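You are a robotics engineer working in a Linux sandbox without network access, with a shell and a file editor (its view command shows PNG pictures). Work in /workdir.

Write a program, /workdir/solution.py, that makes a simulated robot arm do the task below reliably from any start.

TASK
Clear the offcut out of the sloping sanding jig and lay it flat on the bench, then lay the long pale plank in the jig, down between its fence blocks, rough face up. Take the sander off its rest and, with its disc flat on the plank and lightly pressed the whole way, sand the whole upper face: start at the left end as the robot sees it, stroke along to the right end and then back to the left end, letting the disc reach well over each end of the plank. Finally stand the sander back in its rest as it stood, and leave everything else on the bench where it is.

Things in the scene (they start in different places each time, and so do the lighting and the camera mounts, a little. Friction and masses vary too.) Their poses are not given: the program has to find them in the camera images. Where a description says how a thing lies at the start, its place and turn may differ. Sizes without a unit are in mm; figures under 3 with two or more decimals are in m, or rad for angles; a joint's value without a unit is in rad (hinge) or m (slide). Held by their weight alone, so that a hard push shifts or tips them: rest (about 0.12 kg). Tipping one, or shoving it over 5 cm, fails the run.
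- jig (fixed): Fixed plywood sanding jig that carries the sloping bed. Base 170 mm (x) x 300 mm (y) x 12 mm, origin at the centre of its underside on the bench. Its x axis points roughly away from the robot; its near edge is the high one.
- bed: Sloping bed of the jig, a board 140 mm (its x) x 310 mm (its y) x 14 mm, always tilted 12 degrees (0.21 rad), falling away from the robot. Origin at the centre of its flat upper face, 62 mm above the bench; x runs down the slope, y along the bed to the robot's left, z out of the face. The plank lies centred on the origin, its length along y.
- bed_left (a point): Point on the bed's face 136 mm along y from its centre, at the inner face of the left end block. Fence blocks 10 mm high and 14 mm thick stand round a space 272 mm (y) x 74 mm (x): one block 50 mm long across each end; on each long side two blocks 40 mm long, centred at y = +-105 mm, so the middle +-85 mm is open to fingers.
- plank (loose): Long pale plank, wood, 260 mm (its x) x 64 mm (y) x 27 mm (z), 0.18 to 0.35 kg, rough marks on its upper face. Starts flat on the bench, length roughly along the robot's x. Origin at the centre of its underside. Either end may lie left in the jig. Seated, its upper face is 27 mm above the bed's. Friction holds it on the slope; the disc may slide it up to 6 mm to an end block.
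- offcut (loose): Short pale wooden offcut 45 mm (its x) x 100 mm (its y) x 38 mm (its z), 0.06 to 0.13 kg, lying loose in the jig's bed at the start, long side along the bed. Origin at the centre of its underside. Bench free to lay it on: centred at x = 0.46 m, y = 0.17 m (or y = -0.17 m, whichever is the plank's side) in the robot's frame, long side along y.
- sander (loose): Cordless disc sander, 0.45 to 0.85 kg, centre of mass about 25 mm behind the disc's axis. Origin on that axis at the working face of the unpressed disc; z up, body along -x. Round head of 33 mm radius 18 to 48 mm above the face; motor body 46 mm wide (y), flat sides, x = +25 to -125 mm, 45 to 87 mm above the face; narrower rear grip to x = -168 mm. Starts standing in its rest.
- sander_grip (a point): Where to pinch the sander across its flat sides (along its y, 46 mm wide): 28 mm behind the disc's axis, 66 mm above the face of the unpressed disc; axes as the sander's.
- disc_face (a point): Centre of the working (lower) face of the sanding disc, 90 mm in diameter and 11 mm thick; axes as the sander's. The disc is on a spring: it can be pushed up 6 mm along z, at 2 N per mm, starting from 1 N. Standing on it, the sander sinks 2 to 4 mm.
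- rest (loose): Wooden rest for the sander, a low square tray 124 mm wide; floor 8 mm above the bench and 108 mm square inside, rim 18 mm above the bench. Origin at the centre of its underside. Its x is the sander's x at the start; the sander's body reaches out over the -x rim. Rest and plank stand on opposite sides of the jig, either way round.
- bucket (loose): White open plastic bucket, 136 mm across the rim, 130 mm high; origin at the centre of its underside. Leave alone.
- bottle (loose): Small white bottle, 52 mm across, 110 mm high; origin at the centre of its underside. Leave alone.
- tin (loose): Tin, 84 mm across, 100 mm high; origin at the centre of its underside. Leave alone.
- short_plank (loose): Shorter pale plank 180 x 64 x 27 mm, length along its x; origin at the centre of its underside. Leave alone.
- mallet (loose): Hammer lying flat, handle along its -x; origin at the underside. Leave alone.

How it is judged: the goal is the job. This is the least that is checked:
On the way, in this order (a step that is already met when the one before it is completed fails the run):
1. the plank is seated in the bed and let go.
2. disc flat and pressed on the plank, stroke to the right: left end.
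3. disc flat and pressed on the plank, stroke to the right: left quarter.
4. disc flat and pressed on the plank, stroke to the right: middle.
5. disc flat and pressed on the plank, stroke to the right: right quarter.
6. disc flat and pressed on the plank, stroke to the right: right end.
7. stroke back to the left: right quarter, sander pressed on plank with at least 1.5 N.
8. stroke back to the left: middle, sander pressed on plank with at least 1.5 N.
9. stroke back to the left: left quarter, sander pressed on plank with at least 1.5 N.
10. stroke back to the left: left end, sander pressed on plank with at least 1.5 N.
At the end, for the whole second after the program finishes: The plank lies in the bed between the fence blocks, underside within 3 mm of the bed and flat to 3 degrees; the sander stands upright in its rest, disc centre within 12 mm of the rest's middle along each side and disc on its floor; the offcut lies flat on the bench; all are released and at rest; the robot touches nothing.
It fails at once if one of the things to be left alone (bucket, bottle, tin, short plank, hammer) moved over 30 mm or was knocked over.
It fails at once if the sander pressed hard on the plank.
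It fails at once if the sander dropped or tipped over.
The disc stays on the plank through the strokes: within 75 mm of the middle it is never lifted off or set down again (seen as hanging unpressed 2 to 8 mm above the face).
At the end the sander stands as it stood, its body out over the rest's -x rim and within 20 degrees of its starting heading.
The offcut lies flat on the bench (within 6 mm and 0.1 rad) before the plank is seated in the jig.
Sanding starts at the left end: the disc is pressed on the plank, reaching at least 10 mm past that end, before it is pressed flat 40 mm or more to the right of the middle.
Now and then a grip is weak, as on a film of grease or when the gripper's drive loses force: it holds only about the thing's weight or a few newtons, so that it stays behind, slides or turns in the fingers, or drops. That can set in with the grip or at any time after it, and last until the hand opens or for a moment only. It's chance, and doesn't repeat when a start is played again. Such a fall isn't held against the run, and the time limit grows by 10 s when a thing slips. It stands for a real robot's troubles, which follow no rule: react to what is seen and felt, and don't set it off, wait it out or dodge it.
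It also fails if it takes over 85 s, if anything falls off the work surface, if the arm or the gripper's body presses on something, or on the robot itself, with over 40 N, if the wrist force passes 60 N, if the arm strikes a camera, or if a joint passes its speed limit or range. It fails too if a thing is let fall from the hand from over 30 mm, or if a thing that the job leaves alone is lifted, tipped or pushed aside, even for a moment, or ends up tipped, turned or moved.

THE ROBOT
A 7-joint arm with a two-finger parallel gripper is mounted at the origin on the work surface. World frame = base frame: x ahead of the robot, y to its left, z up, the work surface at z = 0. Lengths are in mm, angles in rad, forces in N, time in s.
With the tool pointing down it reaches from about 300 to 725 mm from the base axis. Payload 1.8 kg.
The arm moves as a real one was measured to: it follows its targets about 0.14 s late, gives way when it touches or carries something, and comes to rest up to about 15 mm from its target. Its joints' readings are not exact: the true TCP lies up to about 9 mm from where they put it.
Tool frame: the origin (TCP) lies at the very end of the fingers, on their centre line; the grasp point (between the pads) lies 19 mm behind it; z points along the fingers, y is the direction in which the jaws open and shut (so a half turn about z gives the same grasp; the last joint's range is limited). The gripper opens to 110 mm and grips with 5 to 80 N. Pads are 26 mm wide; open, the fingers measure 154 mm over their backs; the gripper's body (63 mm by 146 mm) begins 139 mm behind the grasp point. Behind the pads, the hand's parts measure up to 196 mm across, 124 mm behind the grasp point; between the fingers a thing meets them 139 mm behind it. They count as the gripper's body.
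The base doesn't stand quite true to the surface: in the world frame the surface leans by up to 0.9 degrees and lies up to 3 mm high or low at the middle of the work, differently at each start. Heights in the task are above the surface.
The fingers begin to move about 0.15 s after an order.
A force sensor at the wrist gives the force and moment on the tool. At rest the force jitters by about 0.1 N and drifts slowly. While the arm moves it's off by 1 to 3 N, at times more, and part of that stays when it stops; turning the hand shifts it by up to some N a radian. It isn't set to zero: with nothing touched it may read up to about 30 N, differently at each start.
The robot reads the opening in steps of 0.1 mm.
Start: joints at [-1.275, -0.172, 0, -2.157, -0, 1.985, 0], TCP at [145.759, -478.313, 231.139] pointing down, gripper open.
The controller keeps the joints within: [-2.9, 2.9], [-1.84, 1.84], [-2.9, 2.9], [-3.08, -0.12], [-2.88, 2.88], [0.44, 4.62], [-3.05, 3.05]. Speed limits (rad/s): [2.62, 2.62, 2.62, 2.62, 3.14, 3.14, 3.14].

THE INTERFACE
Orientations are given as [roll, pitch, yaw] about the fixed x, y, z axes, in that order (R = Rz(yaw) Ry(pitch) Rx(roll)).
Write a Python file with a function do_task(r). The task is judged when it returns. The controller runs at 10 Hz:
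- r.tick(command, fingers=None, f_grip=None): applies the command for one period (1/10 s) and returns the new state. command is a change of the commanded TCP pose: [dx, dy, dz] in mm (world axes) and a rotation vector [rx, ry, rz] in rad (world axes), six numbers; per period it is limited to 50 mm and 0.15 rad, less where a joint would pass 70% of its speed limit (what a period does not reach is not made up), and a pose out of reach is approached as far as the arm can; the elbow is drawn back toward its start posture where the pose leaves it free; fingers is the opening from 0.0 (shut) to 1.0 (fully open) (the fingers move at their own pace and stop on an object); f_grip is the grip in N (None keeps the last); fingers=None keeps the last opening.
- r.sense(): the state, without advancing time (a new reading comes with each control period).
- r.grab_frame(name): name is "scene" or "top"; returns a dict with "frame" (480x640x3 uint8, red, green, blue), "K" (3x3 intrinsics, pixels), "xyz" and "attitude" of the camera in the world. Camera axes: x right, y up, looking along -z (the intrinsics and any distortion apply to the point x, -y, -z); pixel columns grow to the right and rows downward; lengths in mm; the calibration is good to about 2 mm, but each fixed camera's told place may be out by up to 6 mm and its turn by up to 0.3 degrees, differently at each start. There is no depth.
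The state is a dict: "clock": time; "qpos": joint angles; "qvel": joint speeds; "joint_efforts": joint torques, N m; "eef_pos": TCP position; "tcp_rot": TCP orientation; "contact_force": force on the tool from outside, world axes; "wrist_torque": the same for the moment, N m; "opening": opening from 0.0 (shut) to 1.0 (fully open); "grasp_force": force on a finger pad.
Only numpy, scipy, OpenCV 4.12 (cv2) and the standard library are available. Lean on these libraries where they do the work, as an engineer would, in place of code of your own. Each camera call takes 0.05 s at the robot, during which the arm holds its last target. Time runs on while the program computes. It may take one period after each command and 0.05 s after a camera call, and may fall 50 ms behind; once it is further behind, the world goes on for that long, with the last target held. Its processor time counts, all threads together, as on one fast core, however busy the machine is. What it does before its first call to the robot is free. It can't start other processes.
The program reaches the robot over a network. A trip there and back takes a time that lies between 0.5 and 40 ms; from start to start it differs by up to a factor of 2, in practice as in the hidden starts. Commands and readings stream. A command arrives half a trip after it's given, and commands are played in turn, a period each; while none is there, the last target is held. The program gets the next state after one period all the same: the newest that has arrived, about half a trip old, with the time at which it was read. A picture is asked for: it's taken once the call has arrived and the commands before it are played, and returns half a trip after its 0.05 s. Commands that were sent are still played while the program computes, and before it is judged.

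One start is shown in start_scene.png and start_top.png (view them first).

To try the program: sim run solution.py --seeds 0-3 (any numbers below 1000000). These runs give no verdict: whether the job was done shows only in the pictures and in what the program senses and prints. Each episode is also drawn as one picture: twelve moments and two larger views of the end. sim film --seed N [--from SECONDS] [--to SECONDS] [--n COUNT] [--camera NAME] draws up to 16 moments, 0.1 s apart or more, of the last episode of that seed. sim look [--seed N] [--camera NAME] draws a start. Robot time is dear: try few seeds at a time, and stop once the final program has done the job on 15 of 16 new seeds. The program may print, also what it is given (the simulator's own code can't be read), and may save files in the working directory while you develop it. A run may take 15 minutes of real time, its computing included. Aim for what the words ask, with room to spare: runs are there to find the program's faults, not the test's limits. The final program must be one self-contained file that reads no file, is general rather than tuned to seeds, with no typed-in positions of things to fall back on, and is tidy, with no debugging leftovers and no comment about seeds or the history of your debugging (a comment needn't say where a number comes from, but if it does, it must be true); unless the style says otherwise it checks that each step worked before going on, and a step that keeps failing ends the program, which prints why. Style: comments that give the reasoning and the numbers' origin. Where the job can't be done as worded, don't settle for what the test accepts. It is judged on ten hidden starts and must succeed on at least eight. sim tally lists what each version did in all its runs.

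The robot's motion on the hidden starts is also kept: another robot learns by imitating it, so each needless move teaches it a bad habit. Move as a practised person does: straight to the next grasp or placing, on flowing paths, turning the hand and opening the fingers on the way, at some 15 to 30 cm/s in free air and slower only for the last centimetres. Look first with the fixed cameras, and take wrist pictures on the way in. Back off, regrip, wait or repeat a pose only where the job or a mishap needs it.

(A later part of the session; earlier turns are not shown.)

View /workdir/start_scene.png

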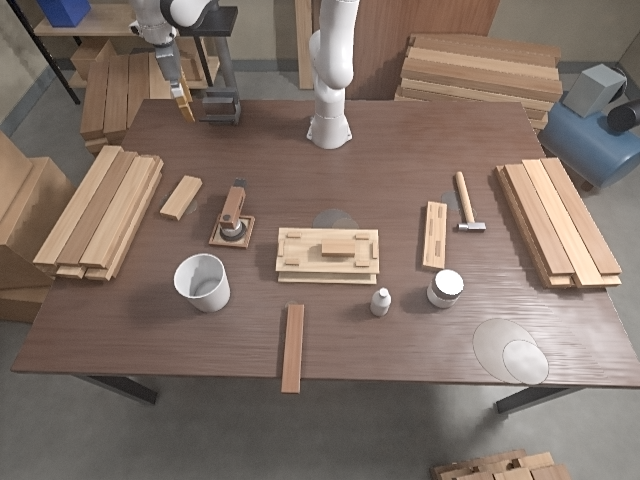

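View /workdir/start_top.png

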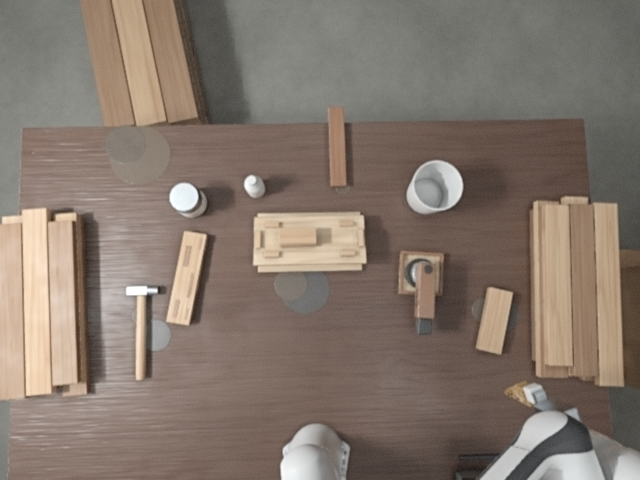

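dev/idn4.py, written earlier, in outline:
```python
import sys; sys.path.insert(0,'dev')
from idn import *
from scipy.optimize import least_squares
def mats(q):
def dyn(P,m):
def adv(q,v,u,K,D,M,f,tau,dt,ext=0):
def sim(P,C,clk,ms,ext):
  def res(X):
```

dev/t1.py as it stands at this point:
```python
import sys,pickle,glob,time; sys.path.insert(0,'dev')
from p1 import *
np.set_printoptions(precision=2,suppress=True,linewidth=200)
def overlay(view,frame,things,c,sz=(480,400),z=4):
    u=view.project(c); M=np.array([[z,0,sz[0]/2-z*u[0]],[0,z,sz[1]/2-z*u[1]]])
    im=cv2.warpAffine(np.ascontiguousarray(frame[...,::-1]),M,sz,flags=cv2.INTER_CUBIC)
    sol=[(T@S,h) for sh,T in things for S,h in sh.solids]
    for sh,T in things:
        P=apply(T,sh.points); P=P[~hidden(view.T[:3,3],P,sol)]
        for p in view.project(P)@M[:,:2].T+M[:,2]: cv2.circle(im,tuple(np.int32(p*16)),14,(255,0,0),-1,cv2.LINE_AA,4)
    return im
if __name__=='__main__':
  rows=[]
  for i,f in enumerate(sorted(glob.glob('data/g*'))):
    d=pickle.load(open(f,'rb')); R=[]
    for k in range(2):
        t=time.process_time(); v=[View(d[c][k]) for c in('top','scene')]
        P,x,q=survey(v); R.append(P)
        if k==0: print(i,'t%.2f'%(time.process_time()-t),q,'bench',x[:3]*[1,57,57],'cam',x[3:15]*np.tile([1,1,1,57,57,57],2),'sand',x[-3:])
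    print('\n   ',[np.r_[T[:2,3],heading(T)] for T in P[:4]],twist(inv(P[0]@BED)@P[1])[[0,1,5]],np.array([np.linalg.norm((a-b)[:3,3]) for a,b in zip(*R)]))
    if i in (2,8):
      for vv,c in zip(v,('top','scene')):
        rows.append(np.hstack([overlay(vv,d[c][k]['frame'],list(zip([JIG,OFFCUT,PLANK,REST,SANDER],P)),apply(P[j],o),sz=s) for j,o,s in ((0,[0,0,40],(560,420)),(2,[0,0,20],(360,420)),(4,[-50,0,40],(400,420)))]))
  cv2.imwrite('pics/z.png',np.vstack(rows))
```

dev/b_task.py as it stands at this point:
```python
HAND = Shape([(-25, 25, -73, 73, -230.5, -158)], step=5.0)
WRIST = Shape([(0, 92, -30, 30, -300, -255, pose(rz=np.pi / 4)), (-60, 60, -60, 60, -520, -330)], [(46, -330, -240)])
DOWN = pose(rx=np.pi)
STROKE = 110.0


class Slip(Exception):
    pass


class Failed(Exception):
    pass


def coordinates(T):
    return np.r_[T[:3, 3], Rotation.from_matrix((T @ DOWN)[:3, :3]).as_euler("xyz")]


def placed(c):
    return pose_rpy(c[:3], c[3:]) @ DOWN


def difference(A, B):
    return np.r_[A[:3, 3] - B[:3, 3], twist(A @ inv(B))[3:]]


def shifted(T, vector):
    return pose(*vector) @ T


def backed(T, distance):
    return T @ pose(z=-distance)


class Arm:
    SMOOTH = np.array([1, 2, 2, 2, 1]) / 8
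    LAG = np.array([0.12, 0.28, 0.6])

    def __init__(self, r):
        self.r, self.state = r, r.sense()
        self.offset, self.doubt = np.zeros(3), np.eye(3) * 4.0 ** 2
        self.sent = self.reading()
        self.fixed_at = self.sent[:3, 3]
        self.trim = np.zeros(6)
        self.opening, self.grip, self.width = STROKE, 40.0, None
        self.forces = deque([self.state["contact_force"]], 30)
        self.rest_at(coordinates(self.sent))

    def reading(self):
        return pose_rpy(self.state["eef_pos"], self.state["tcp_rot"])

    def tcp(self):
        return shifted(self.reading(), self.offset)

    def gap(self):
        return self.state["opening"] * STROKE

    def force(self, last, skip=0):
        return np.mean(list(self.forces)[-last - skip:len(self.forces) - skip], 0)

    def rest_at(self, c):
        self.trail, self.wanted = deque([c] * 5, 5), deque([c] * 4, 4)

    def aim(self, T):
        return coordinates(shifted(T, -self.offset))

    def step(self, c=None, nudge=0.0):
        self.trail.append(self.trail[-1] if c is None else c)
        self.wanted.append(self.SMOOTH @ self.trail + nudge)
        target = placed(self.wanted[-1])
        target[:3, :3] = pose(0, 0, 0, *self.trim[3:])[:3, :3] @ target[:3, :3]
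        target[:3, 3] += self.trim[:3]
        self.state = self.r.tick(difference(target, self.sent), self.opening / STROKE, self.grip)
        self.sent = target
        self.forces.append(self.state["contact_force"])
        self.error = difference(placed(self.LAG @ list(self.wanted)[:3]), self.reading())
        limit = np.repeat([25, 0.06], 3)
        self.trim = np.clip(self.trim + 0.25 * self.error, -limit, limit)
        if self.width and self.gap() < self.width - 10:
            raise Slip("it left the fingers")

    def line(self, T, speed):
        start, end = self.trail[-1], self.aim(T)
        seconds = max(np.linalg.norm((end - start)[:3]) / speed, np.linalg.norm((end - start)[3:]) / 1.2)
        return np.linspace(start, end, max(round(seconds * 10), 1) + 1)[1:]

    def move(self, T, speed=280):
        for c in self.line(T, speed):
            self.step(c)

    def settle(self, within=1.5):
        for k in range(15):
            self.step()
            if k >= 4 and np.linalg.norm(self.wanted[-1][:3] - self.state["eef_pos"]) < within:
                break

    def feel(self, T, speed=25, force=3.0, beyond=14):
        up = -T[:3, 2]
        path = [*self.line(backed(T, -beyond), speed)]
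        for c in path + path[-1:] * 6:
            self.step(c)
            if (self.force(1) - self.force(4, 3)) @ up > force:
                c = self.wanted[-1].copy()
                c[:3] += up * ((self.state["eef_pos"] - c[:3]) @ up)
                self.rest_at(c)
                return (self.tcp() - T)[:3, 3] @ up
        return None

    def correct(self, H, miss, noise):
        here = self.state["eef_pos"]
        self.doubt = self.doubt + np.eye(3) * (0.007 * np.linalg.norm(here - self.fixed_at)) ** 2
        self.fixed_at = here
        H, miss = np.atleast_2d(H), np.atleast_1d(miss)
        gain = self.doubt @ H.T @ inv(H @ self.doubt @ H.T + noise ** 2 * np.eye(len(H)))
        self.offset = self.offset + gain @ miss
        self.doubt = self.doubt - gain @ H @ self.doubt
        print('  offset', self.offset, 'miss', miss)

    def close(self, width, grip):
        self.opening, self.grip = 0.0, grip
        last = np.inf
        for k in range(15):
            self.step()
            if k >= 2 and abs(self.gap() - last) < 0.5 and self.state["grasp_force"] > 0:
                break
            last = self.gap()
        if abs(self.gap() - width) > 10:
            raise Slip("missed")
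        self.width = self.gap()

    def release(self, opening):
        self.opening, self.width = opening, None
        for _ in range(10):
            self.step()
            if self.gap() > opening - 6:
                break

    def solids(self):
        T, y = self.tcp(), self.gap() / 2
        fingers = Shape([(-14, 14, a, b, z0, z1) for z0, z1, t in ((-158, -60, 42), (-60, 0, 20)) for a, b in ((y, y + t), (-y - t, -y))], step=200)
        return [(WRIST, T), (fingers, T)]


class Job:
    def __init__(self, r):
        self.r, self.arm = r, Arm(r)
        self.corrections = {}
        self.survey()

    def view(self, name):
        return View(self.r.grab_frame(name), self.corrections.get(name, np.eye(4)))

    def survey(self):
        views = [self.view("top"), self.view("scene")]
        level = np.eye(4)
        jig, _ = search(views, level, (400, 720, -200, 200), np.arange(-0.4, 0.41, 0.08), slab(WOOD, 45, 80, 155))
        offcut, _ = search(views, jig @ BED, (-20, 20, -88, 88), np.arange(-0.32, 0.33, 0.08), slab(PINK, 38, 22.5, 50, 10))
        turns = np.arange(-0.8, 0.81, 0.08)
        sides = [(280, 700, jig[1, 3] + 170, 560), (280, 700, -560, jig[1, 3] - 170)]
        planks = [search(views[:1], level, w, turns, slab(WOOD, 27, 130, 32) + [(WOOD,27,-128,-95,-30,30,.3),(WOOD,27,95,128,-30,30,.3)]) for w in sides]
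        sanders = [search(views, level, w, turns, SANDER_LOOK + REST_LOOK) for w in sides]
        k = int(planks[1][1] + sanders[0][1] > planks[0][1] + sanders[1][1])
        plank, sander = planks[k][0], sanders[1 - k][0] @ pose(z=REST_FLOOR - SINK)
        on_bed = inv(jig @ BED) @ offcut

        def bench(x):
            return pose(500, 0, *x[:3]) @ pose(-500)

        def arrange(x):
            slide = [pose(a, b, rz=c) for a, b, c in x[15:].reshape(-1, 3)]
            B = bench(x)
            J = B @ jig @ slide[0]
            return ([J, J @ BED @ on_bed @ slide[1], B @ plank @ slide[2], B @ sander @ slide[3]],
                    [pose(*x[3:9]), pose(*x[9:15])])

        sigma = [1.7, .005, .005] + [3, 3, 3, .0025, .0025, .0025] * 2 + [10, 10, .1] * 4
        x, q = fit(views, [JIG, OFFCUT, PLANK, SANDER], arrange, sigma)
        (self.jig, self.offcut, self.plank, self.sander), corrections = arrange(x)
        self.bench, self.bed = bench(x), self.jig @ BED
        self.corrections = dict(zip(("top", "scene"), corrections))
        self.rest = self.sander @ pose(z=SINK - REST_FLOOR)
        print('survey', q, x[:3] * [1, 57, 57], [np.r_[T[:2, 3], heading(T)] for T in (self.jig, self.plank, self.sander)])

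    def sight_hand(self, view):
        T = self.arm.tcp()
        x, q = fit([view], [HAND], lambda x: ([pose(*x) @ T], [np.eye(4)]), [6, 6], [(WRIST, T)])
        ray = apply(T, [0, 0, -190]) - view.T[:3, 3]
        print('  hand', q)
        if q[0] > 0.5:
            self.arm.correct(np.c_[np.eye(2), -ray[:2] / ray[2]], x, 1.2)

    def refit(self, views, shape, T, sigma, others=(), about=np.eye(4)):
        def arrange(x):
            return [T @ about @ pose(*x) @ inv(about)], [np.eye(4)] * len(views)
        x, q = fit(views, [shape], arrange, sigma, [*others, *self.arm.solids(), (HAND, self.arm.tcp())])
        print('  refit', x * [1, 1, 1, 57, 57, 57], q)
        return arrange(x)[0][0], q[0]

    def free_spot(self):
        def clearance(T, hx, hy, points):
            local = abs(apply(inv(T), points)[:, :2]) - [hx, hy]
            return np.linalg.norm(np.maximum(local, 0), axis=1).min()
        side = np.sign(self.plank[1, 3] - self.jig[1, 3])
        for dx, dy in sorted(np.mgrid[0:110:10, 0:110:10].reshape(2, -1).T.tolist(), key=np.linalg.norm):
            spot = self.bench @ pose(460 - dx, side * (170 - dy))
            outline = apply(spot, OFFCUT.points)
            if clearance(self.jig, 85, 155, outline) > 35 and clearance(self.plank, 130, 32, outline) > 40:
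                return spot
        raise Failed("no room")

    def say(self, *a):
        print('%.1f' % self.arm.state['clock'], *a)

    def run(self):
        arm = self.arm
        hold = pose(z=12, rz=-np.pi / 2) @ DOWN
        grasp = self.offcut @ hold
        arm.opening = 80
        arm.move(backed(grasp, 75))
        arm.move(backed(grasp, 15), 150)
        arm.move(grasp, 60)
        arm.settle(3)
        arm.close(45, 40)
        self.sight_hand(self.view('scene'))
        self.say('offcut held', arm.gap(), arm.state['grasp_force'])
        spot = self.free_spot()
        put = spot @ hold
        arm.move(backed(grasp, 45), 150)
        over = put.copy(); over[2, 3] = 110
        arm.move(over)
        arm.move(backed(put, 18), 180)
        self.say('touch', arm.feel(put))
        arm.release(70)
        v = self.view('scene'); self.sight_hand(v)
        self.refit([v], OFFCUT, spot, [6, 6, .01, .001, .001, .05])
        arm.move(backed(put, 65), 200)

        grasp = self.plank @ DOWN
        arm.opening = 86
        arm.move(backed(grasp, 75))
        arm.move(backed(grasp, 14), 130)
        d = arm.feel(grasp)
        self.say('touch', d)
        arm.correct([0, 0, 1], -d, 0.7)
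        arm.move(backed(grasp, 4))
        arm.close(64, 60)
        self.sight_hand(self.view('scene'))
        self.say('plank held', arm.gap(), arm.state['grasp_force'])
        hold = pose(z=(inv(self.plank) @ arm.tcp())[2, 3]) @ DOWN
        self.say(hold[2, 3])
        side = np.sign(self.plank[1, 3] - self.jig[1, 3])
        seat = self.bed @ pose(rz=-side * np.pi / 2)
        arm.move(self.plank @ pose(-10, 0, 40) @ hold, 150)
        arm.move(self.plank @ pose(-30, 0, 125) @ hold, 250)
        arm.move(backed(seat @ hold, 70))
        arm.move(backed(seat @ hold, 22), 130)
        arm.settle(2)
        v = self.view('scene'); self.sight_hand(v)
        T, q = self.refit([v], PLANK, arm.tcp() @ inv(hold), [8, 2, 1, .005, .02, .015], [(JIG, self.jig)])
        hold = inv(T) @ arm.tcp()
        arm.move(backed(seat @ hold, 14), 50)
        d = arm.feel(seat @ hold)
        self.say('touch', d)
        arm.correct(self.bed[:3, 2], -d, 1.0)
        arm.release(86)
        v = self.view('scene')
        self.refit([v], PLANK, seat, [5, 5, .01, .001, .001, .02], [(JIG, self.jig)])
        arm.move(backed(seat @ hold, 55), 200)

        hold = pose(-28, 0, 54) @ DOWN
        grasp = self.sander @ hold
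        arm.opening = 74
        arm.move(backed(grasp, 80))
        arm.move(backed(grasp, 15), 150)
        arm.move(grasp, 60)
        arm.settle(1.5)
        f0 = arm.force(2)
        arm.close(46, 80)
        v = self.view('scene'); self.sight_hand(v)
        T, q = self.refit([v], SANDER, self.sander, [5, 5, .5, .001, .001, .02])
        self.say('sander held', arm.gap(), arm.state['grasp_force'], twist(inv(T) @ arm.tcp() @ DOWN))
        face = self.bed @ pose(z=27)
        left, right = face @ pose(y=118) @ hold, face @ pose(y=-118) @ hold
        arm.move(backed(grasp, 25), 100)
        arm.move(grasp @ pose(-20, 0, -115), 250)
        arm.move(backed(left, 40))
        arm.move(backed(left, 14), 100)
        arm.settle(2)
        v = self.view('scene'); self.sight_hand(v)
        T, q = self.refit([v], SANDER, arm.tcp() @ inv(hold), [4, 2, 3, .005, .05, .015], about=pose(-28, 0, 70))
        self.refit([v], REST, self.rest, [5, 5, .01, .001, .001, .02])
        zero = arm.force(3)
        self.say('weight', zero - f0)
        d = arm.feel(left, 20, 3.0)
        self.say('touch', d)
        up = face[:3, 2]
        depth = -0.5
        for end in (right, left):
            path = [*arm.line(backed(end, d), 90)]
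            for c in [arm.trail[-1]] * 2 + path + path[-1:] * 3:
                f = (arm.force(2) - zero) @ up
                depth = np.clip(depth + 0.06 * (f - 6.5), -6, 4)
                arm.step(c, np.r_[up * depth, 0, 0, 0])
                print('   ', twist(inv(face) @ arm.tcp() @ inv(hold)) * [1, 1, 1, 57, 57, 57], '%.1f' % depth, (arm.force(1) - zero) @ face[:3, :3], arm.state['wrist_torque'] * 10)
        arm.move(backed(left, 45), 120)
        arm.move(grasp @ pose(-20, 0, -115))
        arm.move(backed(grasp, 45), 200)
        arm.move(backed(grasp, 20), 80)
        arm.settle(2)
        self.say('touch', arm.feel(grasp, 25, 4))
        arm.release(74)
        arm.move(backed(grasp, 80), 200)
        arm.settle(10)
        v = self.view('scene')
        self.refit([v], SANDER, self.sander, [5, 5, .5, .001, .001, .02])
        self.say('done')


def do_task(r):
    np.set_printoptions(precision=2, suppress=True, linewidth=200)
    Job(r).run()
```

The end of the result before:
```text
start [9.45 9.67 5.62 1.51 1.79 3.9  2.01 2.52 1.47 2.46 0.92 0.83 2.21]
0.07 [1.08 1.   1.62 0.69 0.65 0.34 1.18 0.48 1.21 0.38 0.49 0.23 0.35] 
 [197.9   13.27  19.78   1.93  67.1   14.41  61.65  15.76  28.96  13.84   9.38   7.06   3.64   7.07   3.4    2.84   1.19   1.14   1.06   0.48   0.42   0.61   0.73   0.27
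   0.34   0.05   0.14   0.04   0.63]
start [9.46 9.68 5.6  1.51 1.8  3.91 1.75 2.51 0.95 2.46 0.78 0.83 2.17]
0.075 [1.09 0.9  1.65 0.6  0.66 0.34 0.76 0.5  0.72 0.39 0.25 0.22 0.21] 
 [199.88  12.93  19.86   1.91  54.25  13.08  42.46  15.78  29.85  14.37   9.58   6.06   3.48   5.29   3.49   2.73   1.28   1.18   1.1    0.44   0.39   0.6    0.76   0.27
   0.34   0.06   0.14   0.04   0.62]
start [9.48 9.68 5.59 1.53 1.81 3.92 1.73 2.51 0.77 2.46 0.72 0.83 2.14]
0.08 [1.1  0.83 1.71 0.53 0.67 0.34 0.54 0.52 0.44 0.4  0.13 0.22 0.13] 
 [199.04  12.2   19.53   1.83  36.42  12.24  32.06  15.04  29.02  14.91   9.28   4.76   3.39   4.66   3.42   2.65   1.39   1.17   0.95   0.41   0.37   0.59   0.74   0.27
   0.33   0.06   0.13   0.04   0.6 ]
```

```bash
cd /workdir; OMP_NUM_THREADS=1 python dev/idn4.py .085; cat > dev/ctl.py <<'E'
import sys; sys.path.insert(0,'dev')
from idn4 import *
exec(open('dev/a_vision.py').read()); exec(open('dev/b_task.py').read())
PP=np.load('data/PP.085.npy')[None]
class Fake:
    def __init__(s,fs=1):
        s.q=q0[None].copy();s.v=s.q*0;s.tau=s.q*0;s.c=q0.copy();s.cp=q0.copy();s.p,s.R,_=fk(q0);s.load=0;s.t=0;s.fs=fs
    def sense(s):
        p,R,_=fk(s.q[0]);return dict(clock=s.t,qpos=s.q[0],qvel=s.v[0],eef_pos=p,tcp_rot=Ro.from_matrix(R).as_euler('xyz'),contact_force=np.zeros(3),opening=1)
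    def tick(s,d,f,g):
        s.p=s.p+d[:3];s.R=Ro.from_rotvec(d[3:]).as_matrix()@s.R;q=s.c
        for it in range(3):
            a,B,J=fk(q);Jp=np.linalg.pinv(J);q=q+Jp@np.r_[(s.p-a)/1000,Ro.from_matrix(s.R@B.T).as_rotvec()]-(it==0)*.085*(np.eye(7)-Jp@J)[:,2]*q[2]
        K,D,M=dyn(PP,mats(s.q[0]));ext=-J[2]*s.load
        for i in range(5):
            u=((i+1)*.02-PP[0,27])/.1;u=s.c+np.clip(u,0,1)*(q-s.c)+np.clip(u,-1,0)*(s.c-s.cp)
            s.q,s.v=adv(s.q,s.v,u,K,D,M,PP[:,18:25]*s.fs,s.tau,.02,ext)
        s.cp,s.c=s.c,q;s.t+=.1;s.big=max(getattr(s,'big',0),abs(s.c-s.cp).max()*10);return s.sense()
class A2(Arm):
    g=dict(ki=.15,lam=2.,v0=.03,fr=1.,m=1.,kp=0.,sm=(1,2,2,2,1))
    load=0
    def step(s,c=None,nudge=0.):
        g=s.g;s.trail.append(s.trail[-1] if c is None else c);s.wanted.append(s.SMOOTH@s.trail+nudge)
        a,b,c=[placed(w) for w in list(s.wanted)[1:]];U=np.repeat([1e-3,1],3)
        v=difference(c,a)*U/.2;acc=(difference(c,b)-difference(b,a))*U/.01
        q=s.state['qpos'];J=fk(q)[2];Jp=np.linalg.pinv(J);K,D,M=[x[0] for x in dyn(PP,mats(q))]
        err=getattr(s,'error',np.zeros(6))
        qd=Jp@v-.85*(np.eye(7)-Jp@J)[:,2]*q[2]
        tau=D@qd+g['m']*M@Jp@acc+g['fr']*PP[0,18:25]*np.tanh((qd+g['lam']*Jp@(err*U))/g['v0'])+J[2]*s.load
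        t=J@np.linalg.solve(K,tau)/U+s.trim+g['kp']*err
        target=b.copy();target[:3,:3]=pose(0,0,0,*t[3:])[:3,:3]@b[:3,:3];target[:3,3]+=t[:3]
        s.state=s.r.tick(difference(target,s.sent),1,1);s.sent=target
        s.error=difference(placed(.5*s.wanted[-2]+.5*s.wanted[-3]),s.reading());s.trim=s.trim+g['ki']*s.error
        s.log.append(np.r_[s.error,s.wanted[-1][:3],t[:3]])
class A1(Arm):
    def step(s,*a):
        Arm.step(s,*a);s.log.append(np.r_[s.error,s.wanted[-1][:3],s.trim[:3]])
def trial(cls,g={},fs=1,side=1):
    r=Fake(fs);a=cls(r);a.log=[];a.g={**A2.g,**g};ends=[]
    def P(x,y,z,yaw,p=0):return pose(x,y*side,z)@pose(ry=p)@pose(rz=yaw)@DOWN
    def app(T,h,n=6):
        a.move(backed(T,h));a.move(backed(T,15),150);a.move(T,50)
        for i in range(n):a.step()
        ends.append(a.error.copy())
        for i in range(4):a.step()
    T=P(580,10,75,-1.6,.21);app(T,75);a.move(backed(T,45),150)
    T=P(420,-160,12,-1.57);app(T,100);a.move(backed(T,65),200)
    T=P(470,-320,3,.1);app(T,75);r.load=2;a.load=2.6;a.move(backed(T,125),220)
    T=P(590,0,85,1.57*side,.21);app(T,50);r.load=a.load=0;a.move(backed(T,45),200)
    G=P(470,340,60,.2);app(G,80);r.load=7.5;a.load=6.4;a.move(backed(G,115),200)
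    T=P(580,118,150,0,.21);app(T,40);n=len(a.log)
    a.move(P(580,-118,150,0,.21),90);a.move(T,90);m=len(a.log);a.move(backed(T,45),150);app(G,115)
    L=np.array(a.log);e=np.array(ends)
    return 'ends rms %s max %.1f rot %.2f| all %s max %.1f | stroke %s jerk %.1f qd %.1f'%(np.sqrt((e[:,:3]**2).mean(0)),abs(e[:,:3]).max(),abs(e[:,3:]).max()*57,L[:,:3].std(0),abs(L[:,:3]).max(),abs(L[n:m,:3]).max(0),np.diff(L[:,9:],2,axis=0).std(),r.big)
def job(a): return str(a)+'\n   '+trial(A2,a)+'\n   '+trial(A2,a,1.2,-1)
if __name__=='__main__':
    from multiprocessing import Pool
    print(trial(A1))
    for o in Pool(4).map(job,eval(sys.argv[1])):print(o)
E
OMP_NUM_THREADS=1 python dev/ctl.py "[{},dict(m=0),dict(lam=0),dict(lam=4),dict(v0=.06),dict(v0=.06,lam=4),dict(ki=.08),dict(ki=.25),dict(fr=.8),dict(kp=.4),dict(kp=.8,ki=.25),dict(kp=.5,lam=0,ki=.2)]"
```

```text
start [9.5  9.68 5.57 1.56 1.82 3.93 1.91 2.5  1.03 2.46 0.73 0.83 2.12]
0.085 [1.13 0.81 1.81 0.53 0.7  0.37 0.56 0.55 0.49 0.41 0.24 0.22 0.17] 
 [193.42  12.03  18.69   1.83  21.11  10.86  24.36  14.42  27.83  14.82   9.03   3.58   3.17   4.43   3.33   2.46   1.4    1.14   0.71   0.37   0.33   0.56   0.72   0.27
   0.32   0.06   0.13   0.04   0.56]
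ends rms [4.66 3.8  3.41] max 8.4 rot 1.12| all [4.91 3.9  5.19] max 30.1 | stroke [6.32 4.69 5.97] jerk 0.5 qd 1.8
{}
   ends rms [2.05 2.14 2.21] max 4.3 rot 0.88| all [2.54 3.03 2.36] max 9.2 | stroke [2.76 4.07 1.11] jerk 3.0 qd 1.7
   ends rms [1.68 2.   2.49] max 3.6 rot 0.95| all [2.35 2.94 2.12] max 8.2 | stroke [3.07 4.33 1.3 ] jerk 3.0 qd 1.8
{'m': 0}
   ends rms [3.73 4.86 1.44] max 9.8 rot 1.28| all [3.29 3.97 4.29] max 14.6 | stroke [2.52 7.69 2.26] jerk 2.6 qd 1.7
   ends rms [2.96 4.45 1.16] max 8.8 rot 1.20| all [3.09 3.7  4.09] max 14.6 | stroke [3.34 5.96 3.55] jerk 2.6 qd 1.8
{'lam': 0}
   ends rms [2.56 2.39 2.38] max 3.9 rot 1.24| all [2.69 3.07 2.37] max 8.8 | stroke [3.02 4.57 1.14] jerk 3.1 qd 1.7
   ends rms [2.04 2.28 2.67] max 4.5 rot 1.21| all [2.66 3.02 2.2 ] max 8.4 | stroke [4.01 4.79 2.18] jerk 3.1 qd 1.8
{'lam': 4}
   ends rms [1.53 2.09 2.18] max 4.4 rot 0.83| all [2.46 3.   2.37] max 9.8 | stroke [2.41 3.9  1.1 ] jerk 3.1 qd 1.7
   ends rms [1.27 1.85 2.33] max 3.3 rot 0.87| all [2.26 2.9  2.11] max 8.3 | stroke [2.95 4.13 1.33] jerk 3.0 qd 1.8
{'v0': 0.06}
   ends rms [2.16 2.1  2.85] max 4.2 rot 1.00| all [2.6  3.13 2.35] max 9.1 | stroke [3.18 4.33 0.99] jerk 2.9 qd 1.7
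   ends rms [1.76 2.2  3.13] max 4.5 rot 1.07| all [2.51 3.05 2.22] max 8.1 | stroke [4.22 4.64 2.23] jerk 2.9 qd 1.8
{'v0': 0.06, 'lam': 4}
   ends rms [1.63 1.97 2.86] max 4.1 rot 0.91| all [2.49 3.09 2.37] max 9.5 | stroke [3.04 4.13 1.38] jerk 2.9 qd 1.7
   ends rms [1.3  1.87 2.99] max 4.0 rot 0.97| all [2.34 2.95 2.22] max 8.1 | stroke [3.72 4.39 2.35] jerk 2.8 qd 1.8
{'ki': 0.08}
   ends rms [2.43 2.94 0.95] max 5.0 rot 1.10| all [2.68 3.54 2.45] max 10.1 | stroke [2.4  5.48 1.26] jerk 3.0 qd 1.7
   ends rms [2.02 2.67 1.31] max 4.9 rot 1.19| all [2.42 3.27 2.11] max 8.4 | stroke [3.28 5.17 0.78] jerk 3.0 qd 1.8
{'ki': 0.25}
   ends rms [1.18 0.94 2.98] max 3.8 rot 0.34| all [2.41 2.59 2.32] max 8.4 | stroke [3.22 3.46 1.42] jerk 3.1 qd 1.7
   ends rms [0.98 0.93 2.93] max 3.9 rot 0.58| all [2.3  2.7  2.21] max 7.6 | stroke [4.13 3.61 1.47] jerk 3.1 qd 1.8
{'fr': 0.8}
   ends rms [1.68 2.01 2.25] max 3.8 rot 0.87| all [2.36 2.89 2.12] max 8.3 | stroke [2.84 4.   1.09] jerk 2.9 qd 1.7
   ends rms [1.38 2.21 2.51] max 4.6 rot 0.93| all [2.32 2.85 2.05] max 7.9 | stroke [4.28 4.31 2.3 ] jerk 2.9 qd 1.8
{'kp': 0.4}
   ends rms [1.57 1.75 1.52] max 3.6 rot 0.58| all [1.98 2.37 1.93] max 8.1 | stroke [2.14 3.74 1.13] jerk 3.0 qd 1.7
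   ends rms [1.32 1.42 1.64] max 2.4 rot 0.69| all [1.87 2.34 1.77] max 8.0 | stroke [2.52 3.92 1.15] jerk 3.0 qd 1.8
{'kp': 0.8, 'ki': 0.25}
   ends rms [1.01 1.23 1.29] max 2.9 rot 0.52| all [1.6  1.86 1.82] max 8.0 | stroke [2.06 3.56 1.83] jerk 3.0 qd 1.7
   ends rms [0.92 0.95 1.54] max 2.6 rot 0.51| all [1.65 1.94 1.84] max 8.7 | stroke [2.92 3.37 1.77] jerk 3.1 qd 1.8
{'kp': 0.5, 'lam': 0, 'ki': 0.2}
   ends rms [1.58 1.49 1.59] max 3.3 rot 0.80| all [1.91 2.14 1.88] max 7.9 | stroke [2.65 3.56 1.15] jerk 3.0 qd 1.8
   ends rms [1.39 1.11 1.67] max 2.4 rot 0.80| all [1.9  2.23 1.8 ] max 8.0 | stroke [2.97 3.79 1.01] jerk 3.1 qd 1.8
```

```bash
cd /workdir; python - <<'E'
s=open('dev/ctl.py').read()
s=s.replace("PP=np.load('data/PP.085.npy')","PP=np.load('data/PP.08.npy')").replace("*.085*","*.08*")
s=s.replace("qd=Jp@v-.85*(np.eye(7)-Jp@J)[:,2]*q[2]","N=np.eye(7)-Jp@J;qd=Jp@v-g['nk']*N[:,2]*q[2]+g['nv']*N@s.state['qvel']\n        if g['sm']==1:\n            _,A,B,Z=mats(q);Jw=A+.05*B;Je=Jw.copy();o=fk(q);M=g['mw']*Jw@Jw.T+np.diag(g['dg'])")
s=s.replace("g=dict(ki=.15,lam=2.,v0=.03,fr=1.,m=1.,kp=0.,","g=dict(nk=.8,nv=0,mw=3.,dg=[.4,.5,.4,.1,.08,.08,.06],ki=.22,lam=3.,v0=.03,fr=.9,m=1.,kp=0.7,")
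s=s.replace("s.big=max(getattr(s,'big',0),abs(s.c-s.cp).max()*10)","s.big=np.maximum(getattr(s,'big',0),abs(s.c-s.cp)*10)").replace("qd %.1f","qd %s")
open('dev/ctl.py','w').write(s)
E
sed -i 's|\[3:\]) / 1.2)|[3:]) / 1.0)|' dev/b_task.py
OMP_NUM_THREADS=1 python dev/ctl.py "[{},dict(nk=0,nv=1),dict(nk=0),dict(nk=.4,nv=.5),dict(nk=.4),dict(sm=1),dict(sm=1,mw=2.2),dict(sm=1,mw=4),dict(kp=1.2,ki=.3),dict(kp=1,ki=.15),dict(lam=6),dict(lam=0)]"
```

```text
ends rms [4.34 3.34 3.16] max 7.8 rot 0.94| all [4.78 3.76 4.98] max 29.6 | stroke [6.08 4.63 5.  ] jerk 0.5 qd [0.64 0.77 0.37 1.07 0.3  0.57 1.64]
{}
   ends rms [0.95 1.37 1.27] max 3.4 rot 0.37| all [1.53 1.84 1.69] max 8.2 | stroke [2.36 3.42 2.  ] jerk 2.9 qd [0.61 0.85 0.36 1.13 0.36 0.61 1.62]
   ends rms [0.81 1.26 1.4 ] max 2.5 rot 0.37| all [1.55 1.9  1.71] max 8.4 | stroke [3.4  3.45 1.6 ] jerk 2.9 qd [0.62 0.86 0.36 1.14 0.31 0.64 1.52]
{'nk': 0, 'nv': 1}
   ends rms [0.96 1.56 1.27] max 3.7 rot 0.38| all [1.53 1.88 1.69] max 8.2 | stroke [2.42 3.81 2.02] jerk 2.9 qd [0.62 0.85 0.36 1.13 0.36 0.61 1.62]
   ends rms [0.83 1.62 1.4 ] max 3.2 rot 0.37| all [1.56 1.94 1.71] max 8.4 | stroke [3.33 3.8  1.59] jerk 2.9 qd [0.63 0.86 0.36 1.14 0.31 0.64 1.52]
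{'nk': 0}
   ends rms [1.11 1.95 1.23] max 3.9 rot 0.39| all [1.57 2.01 1.69] max 8.1 | stroke [2.56 3.74 2.04] jerk 2.9 qd [0.63 0.85 0.36 1.12 0.4  0.61 1.63]
   ends rms [1.01 1.87 1.37] max 3.6 rot 0.41| all [1.62 2.1  1.7 ] max 8.3 | stroke [3.54 3.56 1.66] jerk 2.9 qd [0.64 0.85 0.36 1.14 0.37 0.64 1.51]
{'nk': 0.4, 'nv': 0.5}
   ends rms [0.95 1.45 1.27] max 3.5 rot 0.37| all [1.53 1.85 1.69] max 8.2 | stroke [2.37 3.62 2.01] jerk 2.9 qd [0.62 0.85 0.36 1.13 0.36 0.61 1.62]
   ends rms [0.82 1.37 1.4 ] max 2.7 rot 0.36| all [1.55 1.9  1.71] max 8.4 | stroke [3.36 3.64 1.59] jerk 2.9 qd [0.62 0.86 0.36 1.14 0.31 0.64 1.52]
{'nk': 0.4}
   ends rms [1.02 1.62 1.26] max 3.6 rot 0.36| all [1.54 1.93 1.69] max 8.2 | stroke [2.41 3.79 2.03] jerk 2.9 qd [0.62 0.85 0.36 1.12 0.35 0.61 1.62]
   ends rms [0.84 1.5  1.39] max 3.0 rot 0.37| all [1.57 1.96 1.71] max 8.4 | stroke [3.49 3.63 1.62] jerk 2.9 qd [0.63 0.85 0.36 1.14 0.33 0.64 1.52]
{'sm': 1}
   ends rms [0.6  1.4  1.16] max 3.5 rot 0.43| all [1.66 2.01 1.71] max 8.1 | stroke [2.24 3.73 1.45] jerk 3.0 qd [0.61 0.83 0.37 1.1  0.36 0.6  1.62]
   ends rms [0.57 1.36 1.37] max 2.6 rot 0.41| all [1.68 2.06 1.73] max 8.4 | stroke [3.32 3.75 1.35] jerk 3.0 qd [0.62 0.83 0.37 1.12 0.31 0.64 1.52]
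{'sm': 1, 'mw': 2.2}
   ends rms [0.69 1.09 1.3 ] max 2.8 rot 0.38| all [1.55 1.71 1.64] max 8.3 | stroke [2.32 2.8  1.46] jerk 2.8 qd [0.61 0.82 0.36 1.12 0.37 0.62 1.63]
   ends rms [0.45 0.99 1.56] max 2.8 rot 0.37| all [1.55 1.74 1.68] max 8.4 | stroke [3.37 2.86 1.39] jerk 2.8 qd [0.62 0.83 0.36 1.13 0.31 0.65 1.52]
{'sm': 1, 'mw': 4}
   ends rms [0.91 1.76 1.13] max 4.2 rot 0.41| all [1.98 2.64 2.19] max 8.2 | stroke [2.26 4.88 1.34] jerk 3.4 qd [0.6  0.83 0.39 1.07 0.35 0.6  1.63]
   ends rms [1.07 1.81 1.31] max 3.5 rot 0.53| all [2.01 2.67 2.14] max 8.3 | stroke [3.21 4.87 1.25] jerk 3.4 qd [0.62 0.83 0.39 1.09 0.32 0.62 1.53]
{'kp': 1.2, 'ki': 0.3}
   ends rms [1.86 4.19 1.79] max 7.2 rot 0.57| all [3.12 5.41 2.28] max 17.7 | stroke [3.41 9.7  4.17] jerk 5.4 qd [0.57 0.84 0.37 1.12 0.42 0.69 1.83]
   ends rms [2.73 6.47 1.23] max 9.0 rot 1.15| all [2.41 4.82 2.13] max 11.1 | stroke [3.49 9.65 2.25] jerk 5.0 qd [0.62 0.82 0.37 1.14 0.35 0.67 1.72]
{'kp': 1, 'ki': 0.15}
   ends rms [1.06 1.87 0.98] max 4.6 rot 0.44| all [1.49 1.94 1.64] max 8.0 | stroke [2.26 3.76 0.96] jerk 2.9 qd [0.6  0.85 0.36 1.12 0.37 0.61 1.66]
   ends rms [1.03 2.11 1.22] max 4.7 rot 0.52| all [1.52 2.   1.65] max 7.8 | stroke [2.86 3.57 1.04] jerk 3.0 qd [0.61 0.85 0.37 1.14 0.3  0.65 1.52]
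{'lam': 6}
   ends rms [0.72 1.46 1.29] max 3.3 rot 0.29| all [1.47 1.81 1.67] max 8.2 | stroke [1.9  3.74 1.24] jerk 2.9 qd [0.61 0.85 0.36 1.13 0.37 0.62 1.62]
   ends rms [0.68 1.31 1.43] max 2.8 rot 0.33| all [1.47 1.87 1.64] max 8.0 | stroke [2.81 3.29 1.27] jerk 2.9 qd [0.62 0.86 0.36 1.14 0.34 0.65 1.52]
{'lam': 0}
   ends rms [1.3  1.26 1.22] max 3.2 rot 0.70| all [1.66 1.9  1.69] max 7.3 | stroke [2.37 3.53 1.25] jerk 2.9 qd [0.61 0.86 0.36 1.12 0.35 0.61 1.62]
   ends rms [1.2  1.23 1.38] max 2.4 rot 0.64| all [1.72 2.   1.74] max 7.7 | stroke [3.45 3.78 1.61] jerk 2.9 qd [0.62 0.85 0.36 1.14 0.34 0.63 1.52]
```

```bash
cd /workdir; cat > dev/t3.py <<'E'
import sys,pickle; sys.path.insert(0,'dev')
from t1 import *
log,fr=pickle.load(open('data/run457103.pk','rb'))
v=[View(f[1]) for f in fr[:2]];P,x,q=survey(v);ims=[]
for i in (2,5,6,7,8,9):
    vv=View(fr[i][1],pose(*x[9:15]));ims.append(overlay(vv,fr[i][1]['frame'],[(Shape([(-70,70,-155,155,-1,0,BED)],step=30),P[0])],apply(P[0],[0,0,80]),sz=(800,480),z=6))
cv2.imwrite('pics/z.png',np.vstack([np.hstack(ims[i:i+2]) for i in (0,2,4)]))
E
python dev/t3.py
```

View /workdir/pics/z.png

```text
[10.  5. 28. 18. 30. 21.]
```

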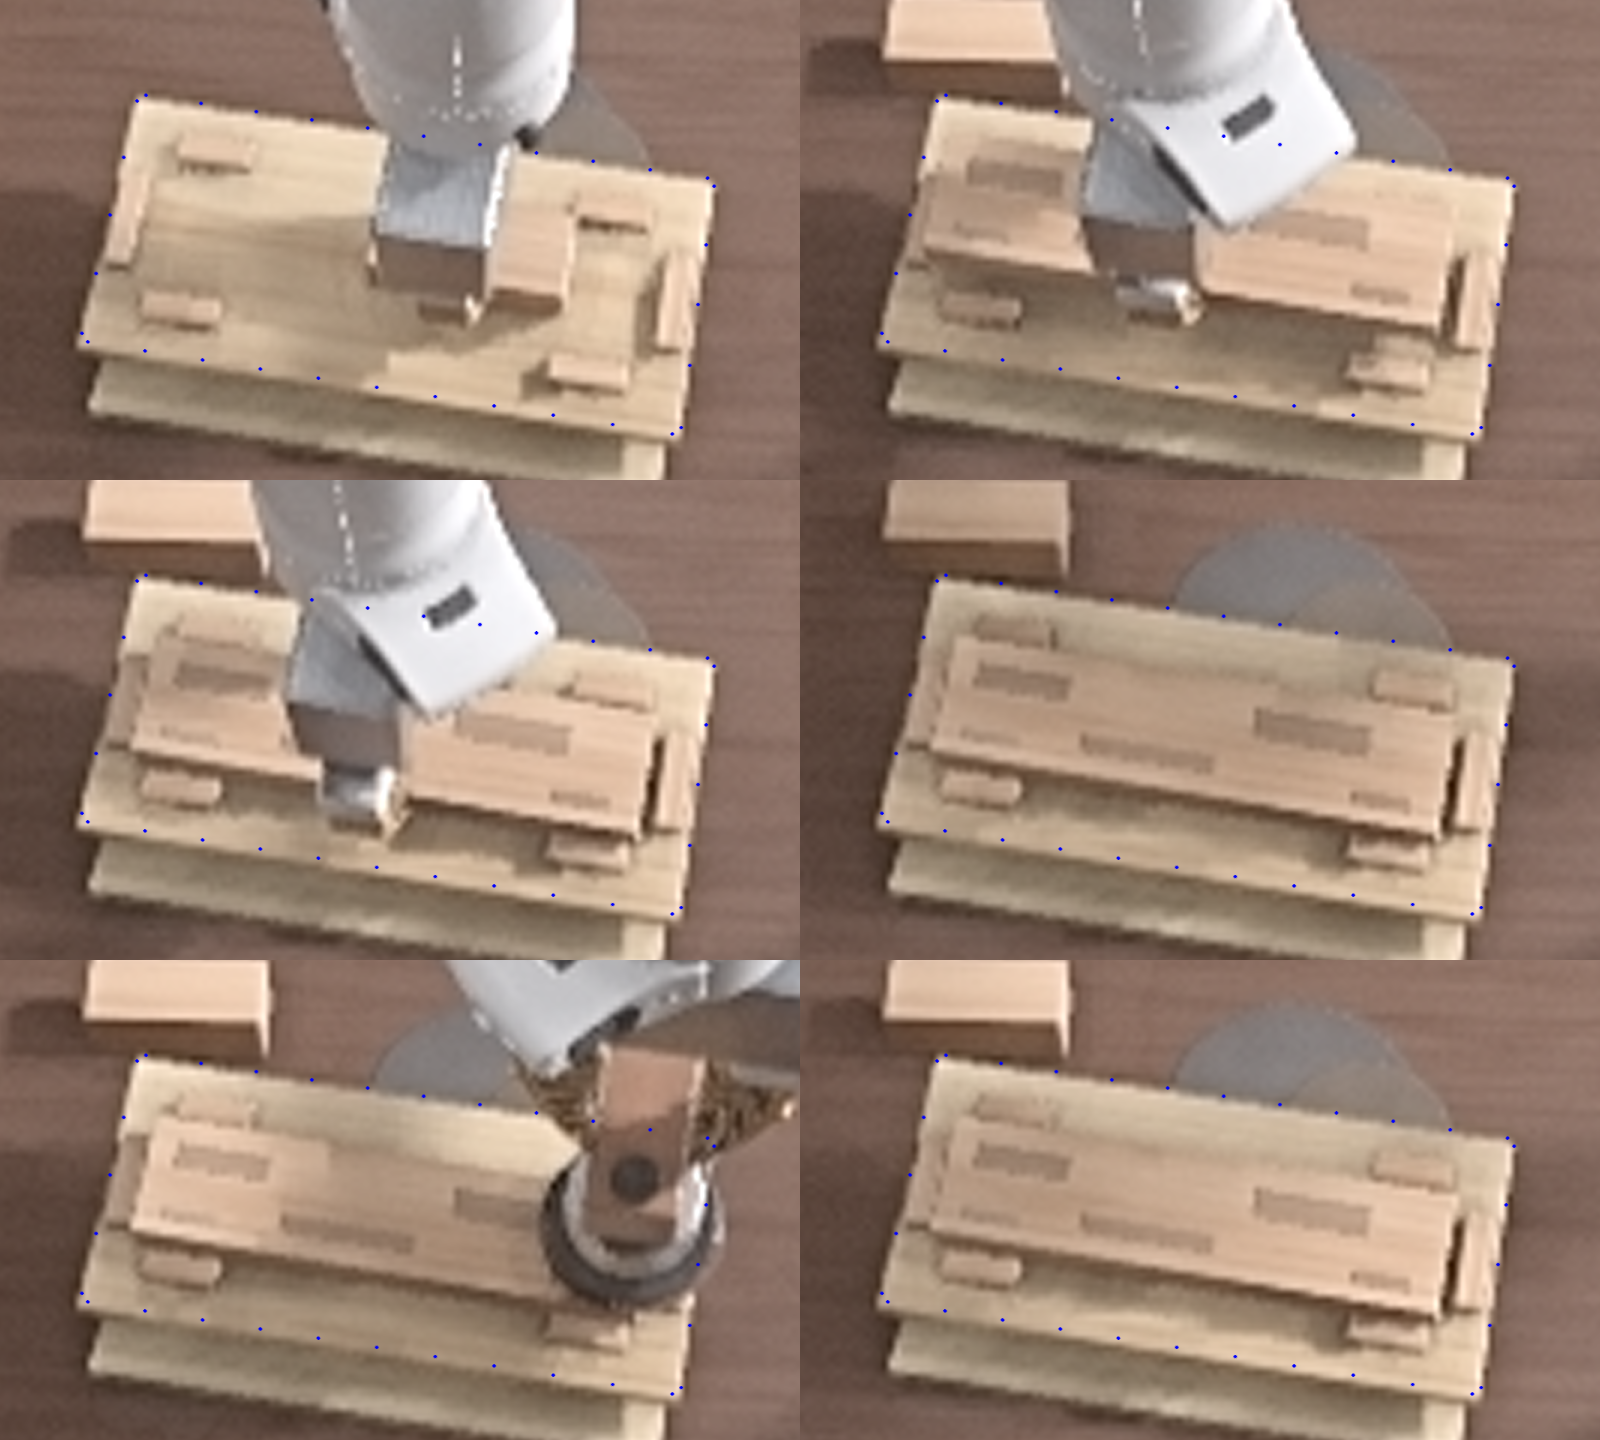

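```bash
cd /workdir; cat > dev/t3.py <<'E'
import sys,pickle; sys.path.insert(0,'dev')
from t1 import overlay
exec(open('dev/a_vision.py').read()); exec(open('dev/b_task.py').read())
np.set_printoptions(precision=2,suppress=True,linewidth=200)
log,fr=pickle.load(open('data/run457103.pk','rb'))
class R:
    i=0
    def sense(s): return fr[0][2]
    def grab_frame(s,n): s.i+=1; return fr[s.i-1][1]
j=Job(R());ims=[]
seat=j.bed@pose(rz=np.pi/2)
for i,off in ((5,[-4.8,.3,-4.3]),(6,[-4.8,.3,-4.3]),(7,[0,0,0])):
    j.arm.state=fr[i][2];j.arm.offset=np.array(off);v=View(fr[i][1],j.corrections['scene'])
    T=j.arm.tcp()@DOWN if i==5 else seat
    print(twist(inv(seat)@j.arm.tcp()@DOWN))
    T2,q=j.refit([v],PLANK,T,[8,5,.01,.005,.02,.015],[(JIG,j.jig)])
    for A in (T,T2): ims.append(overlay(v,fr[i][1]['frame'],[(JIG,j.jig),(PLANK,A)]+[(HAND,j.arm.tcp())],apply(j.jig,[0,0,80]),sz=(900,480),z=7))
cv2.imwrite('pics/z.png',np.vstack([np.hstack(ims[i:i+2]) for i in (0,2,4)]))
E
python dev/t3.py
```

View /workdir/pics/z.png

```text
survey [0.89 0.78 0.98 0.77] [ 1.61  0.07 -0.27] [array([564.3 , -24.88,  -0.14]), array([ 424.91, -326.22,    0.03]), array([491.77, 362.42,   0.19])]
[-4.44 -0.34 21.96 -0.    0.01  0.  ]
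  refit [ 0.81  0.14  0.    0.   -0.05  0.11] [0.74]
[-1.51  1.77  7.2  -0.    0.   -0.01]
  refit [-1.39 -5.51 -0.    0.    0.4  -0.6 ] [0.95]
[363.51 141.02 -22.16  -0.19  -0.13  -1.25]
  refit [-1.21 -6.55 -0.    0.01  0.1  -0.26] [0.87]
```

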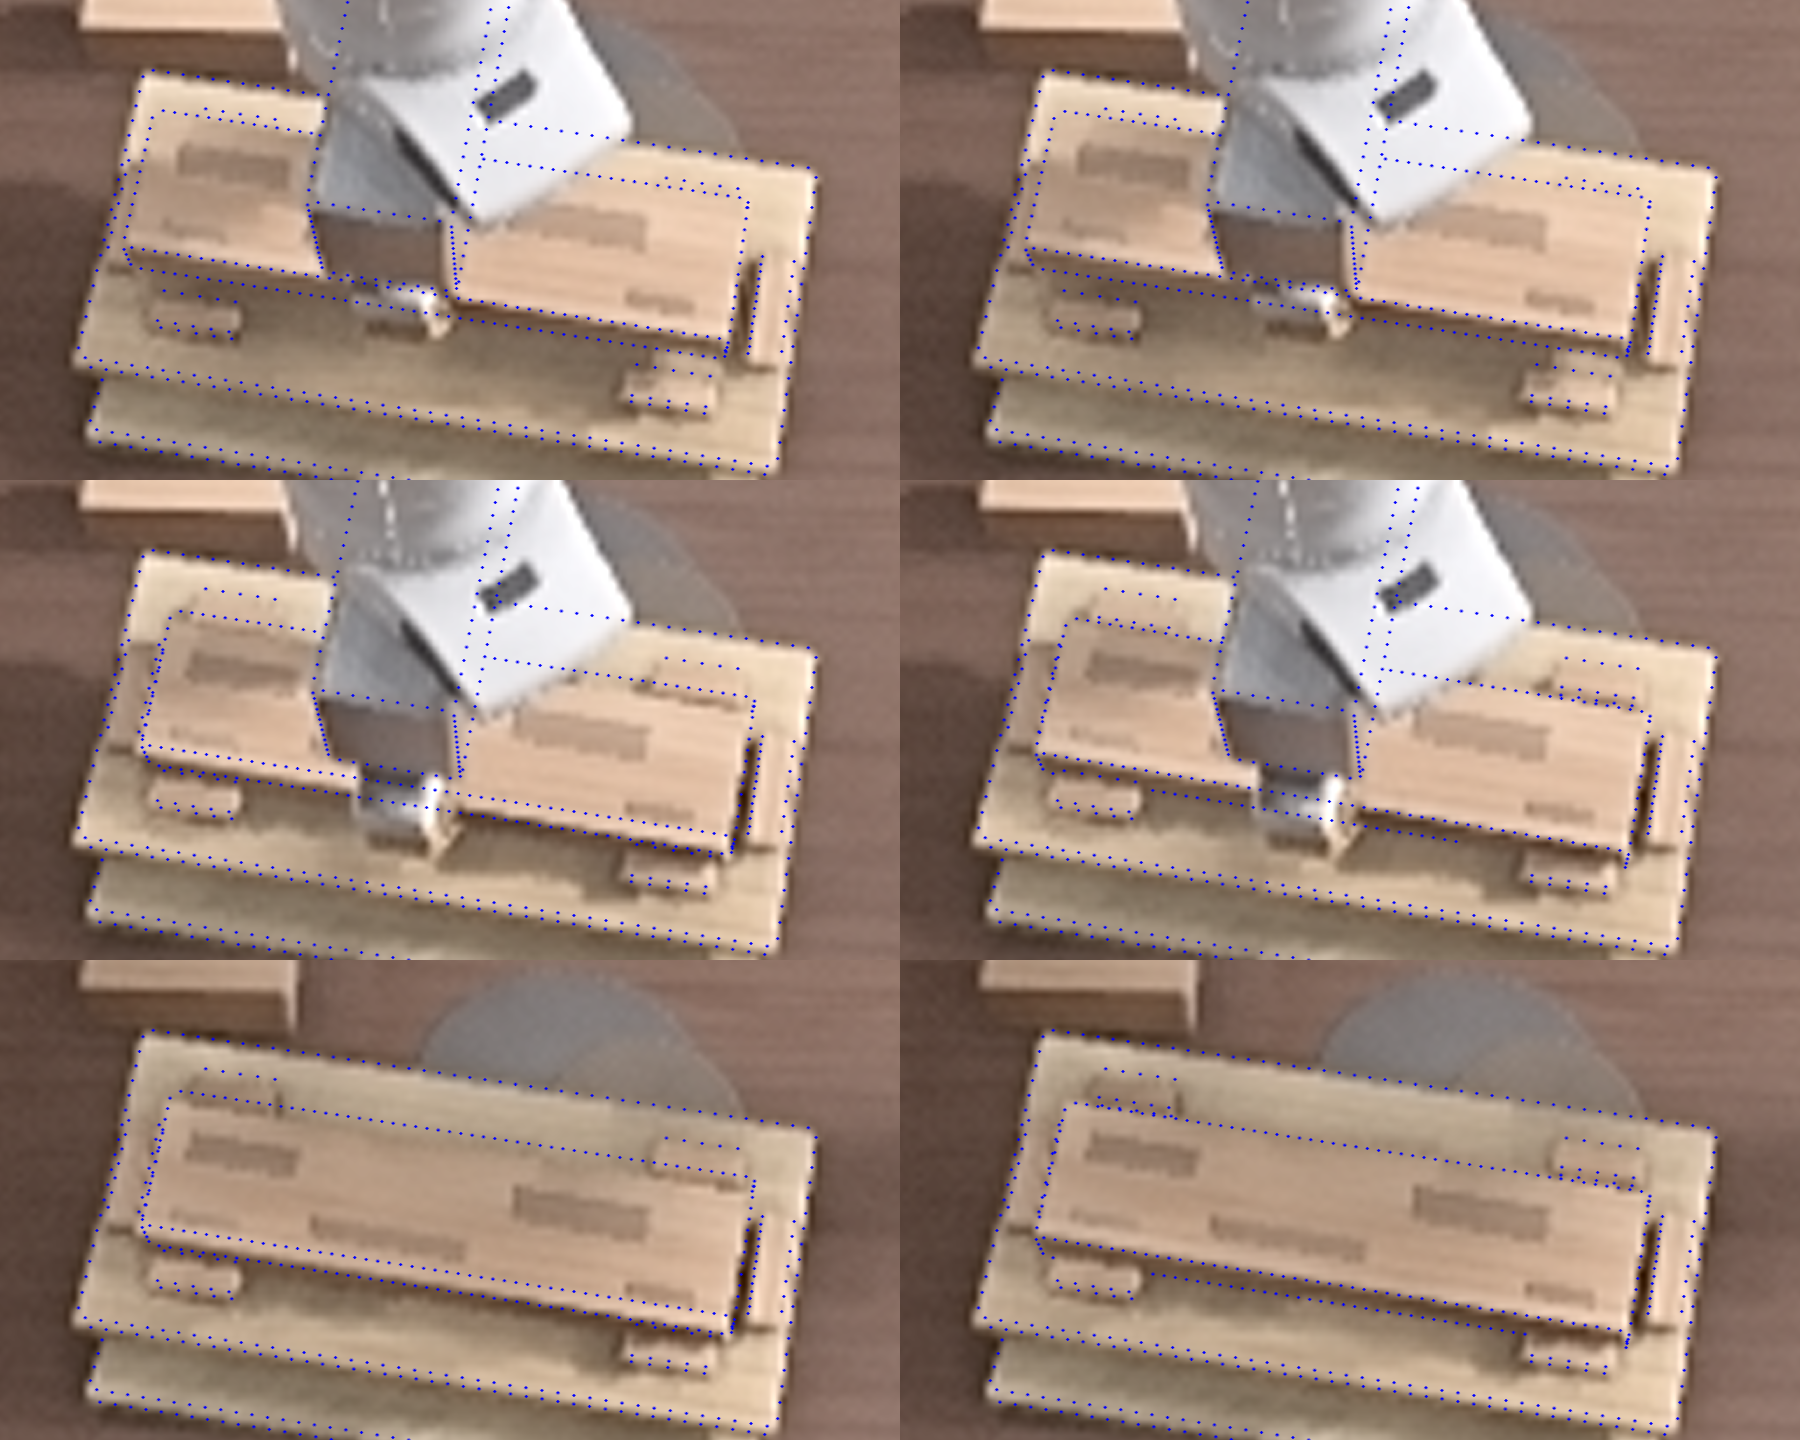

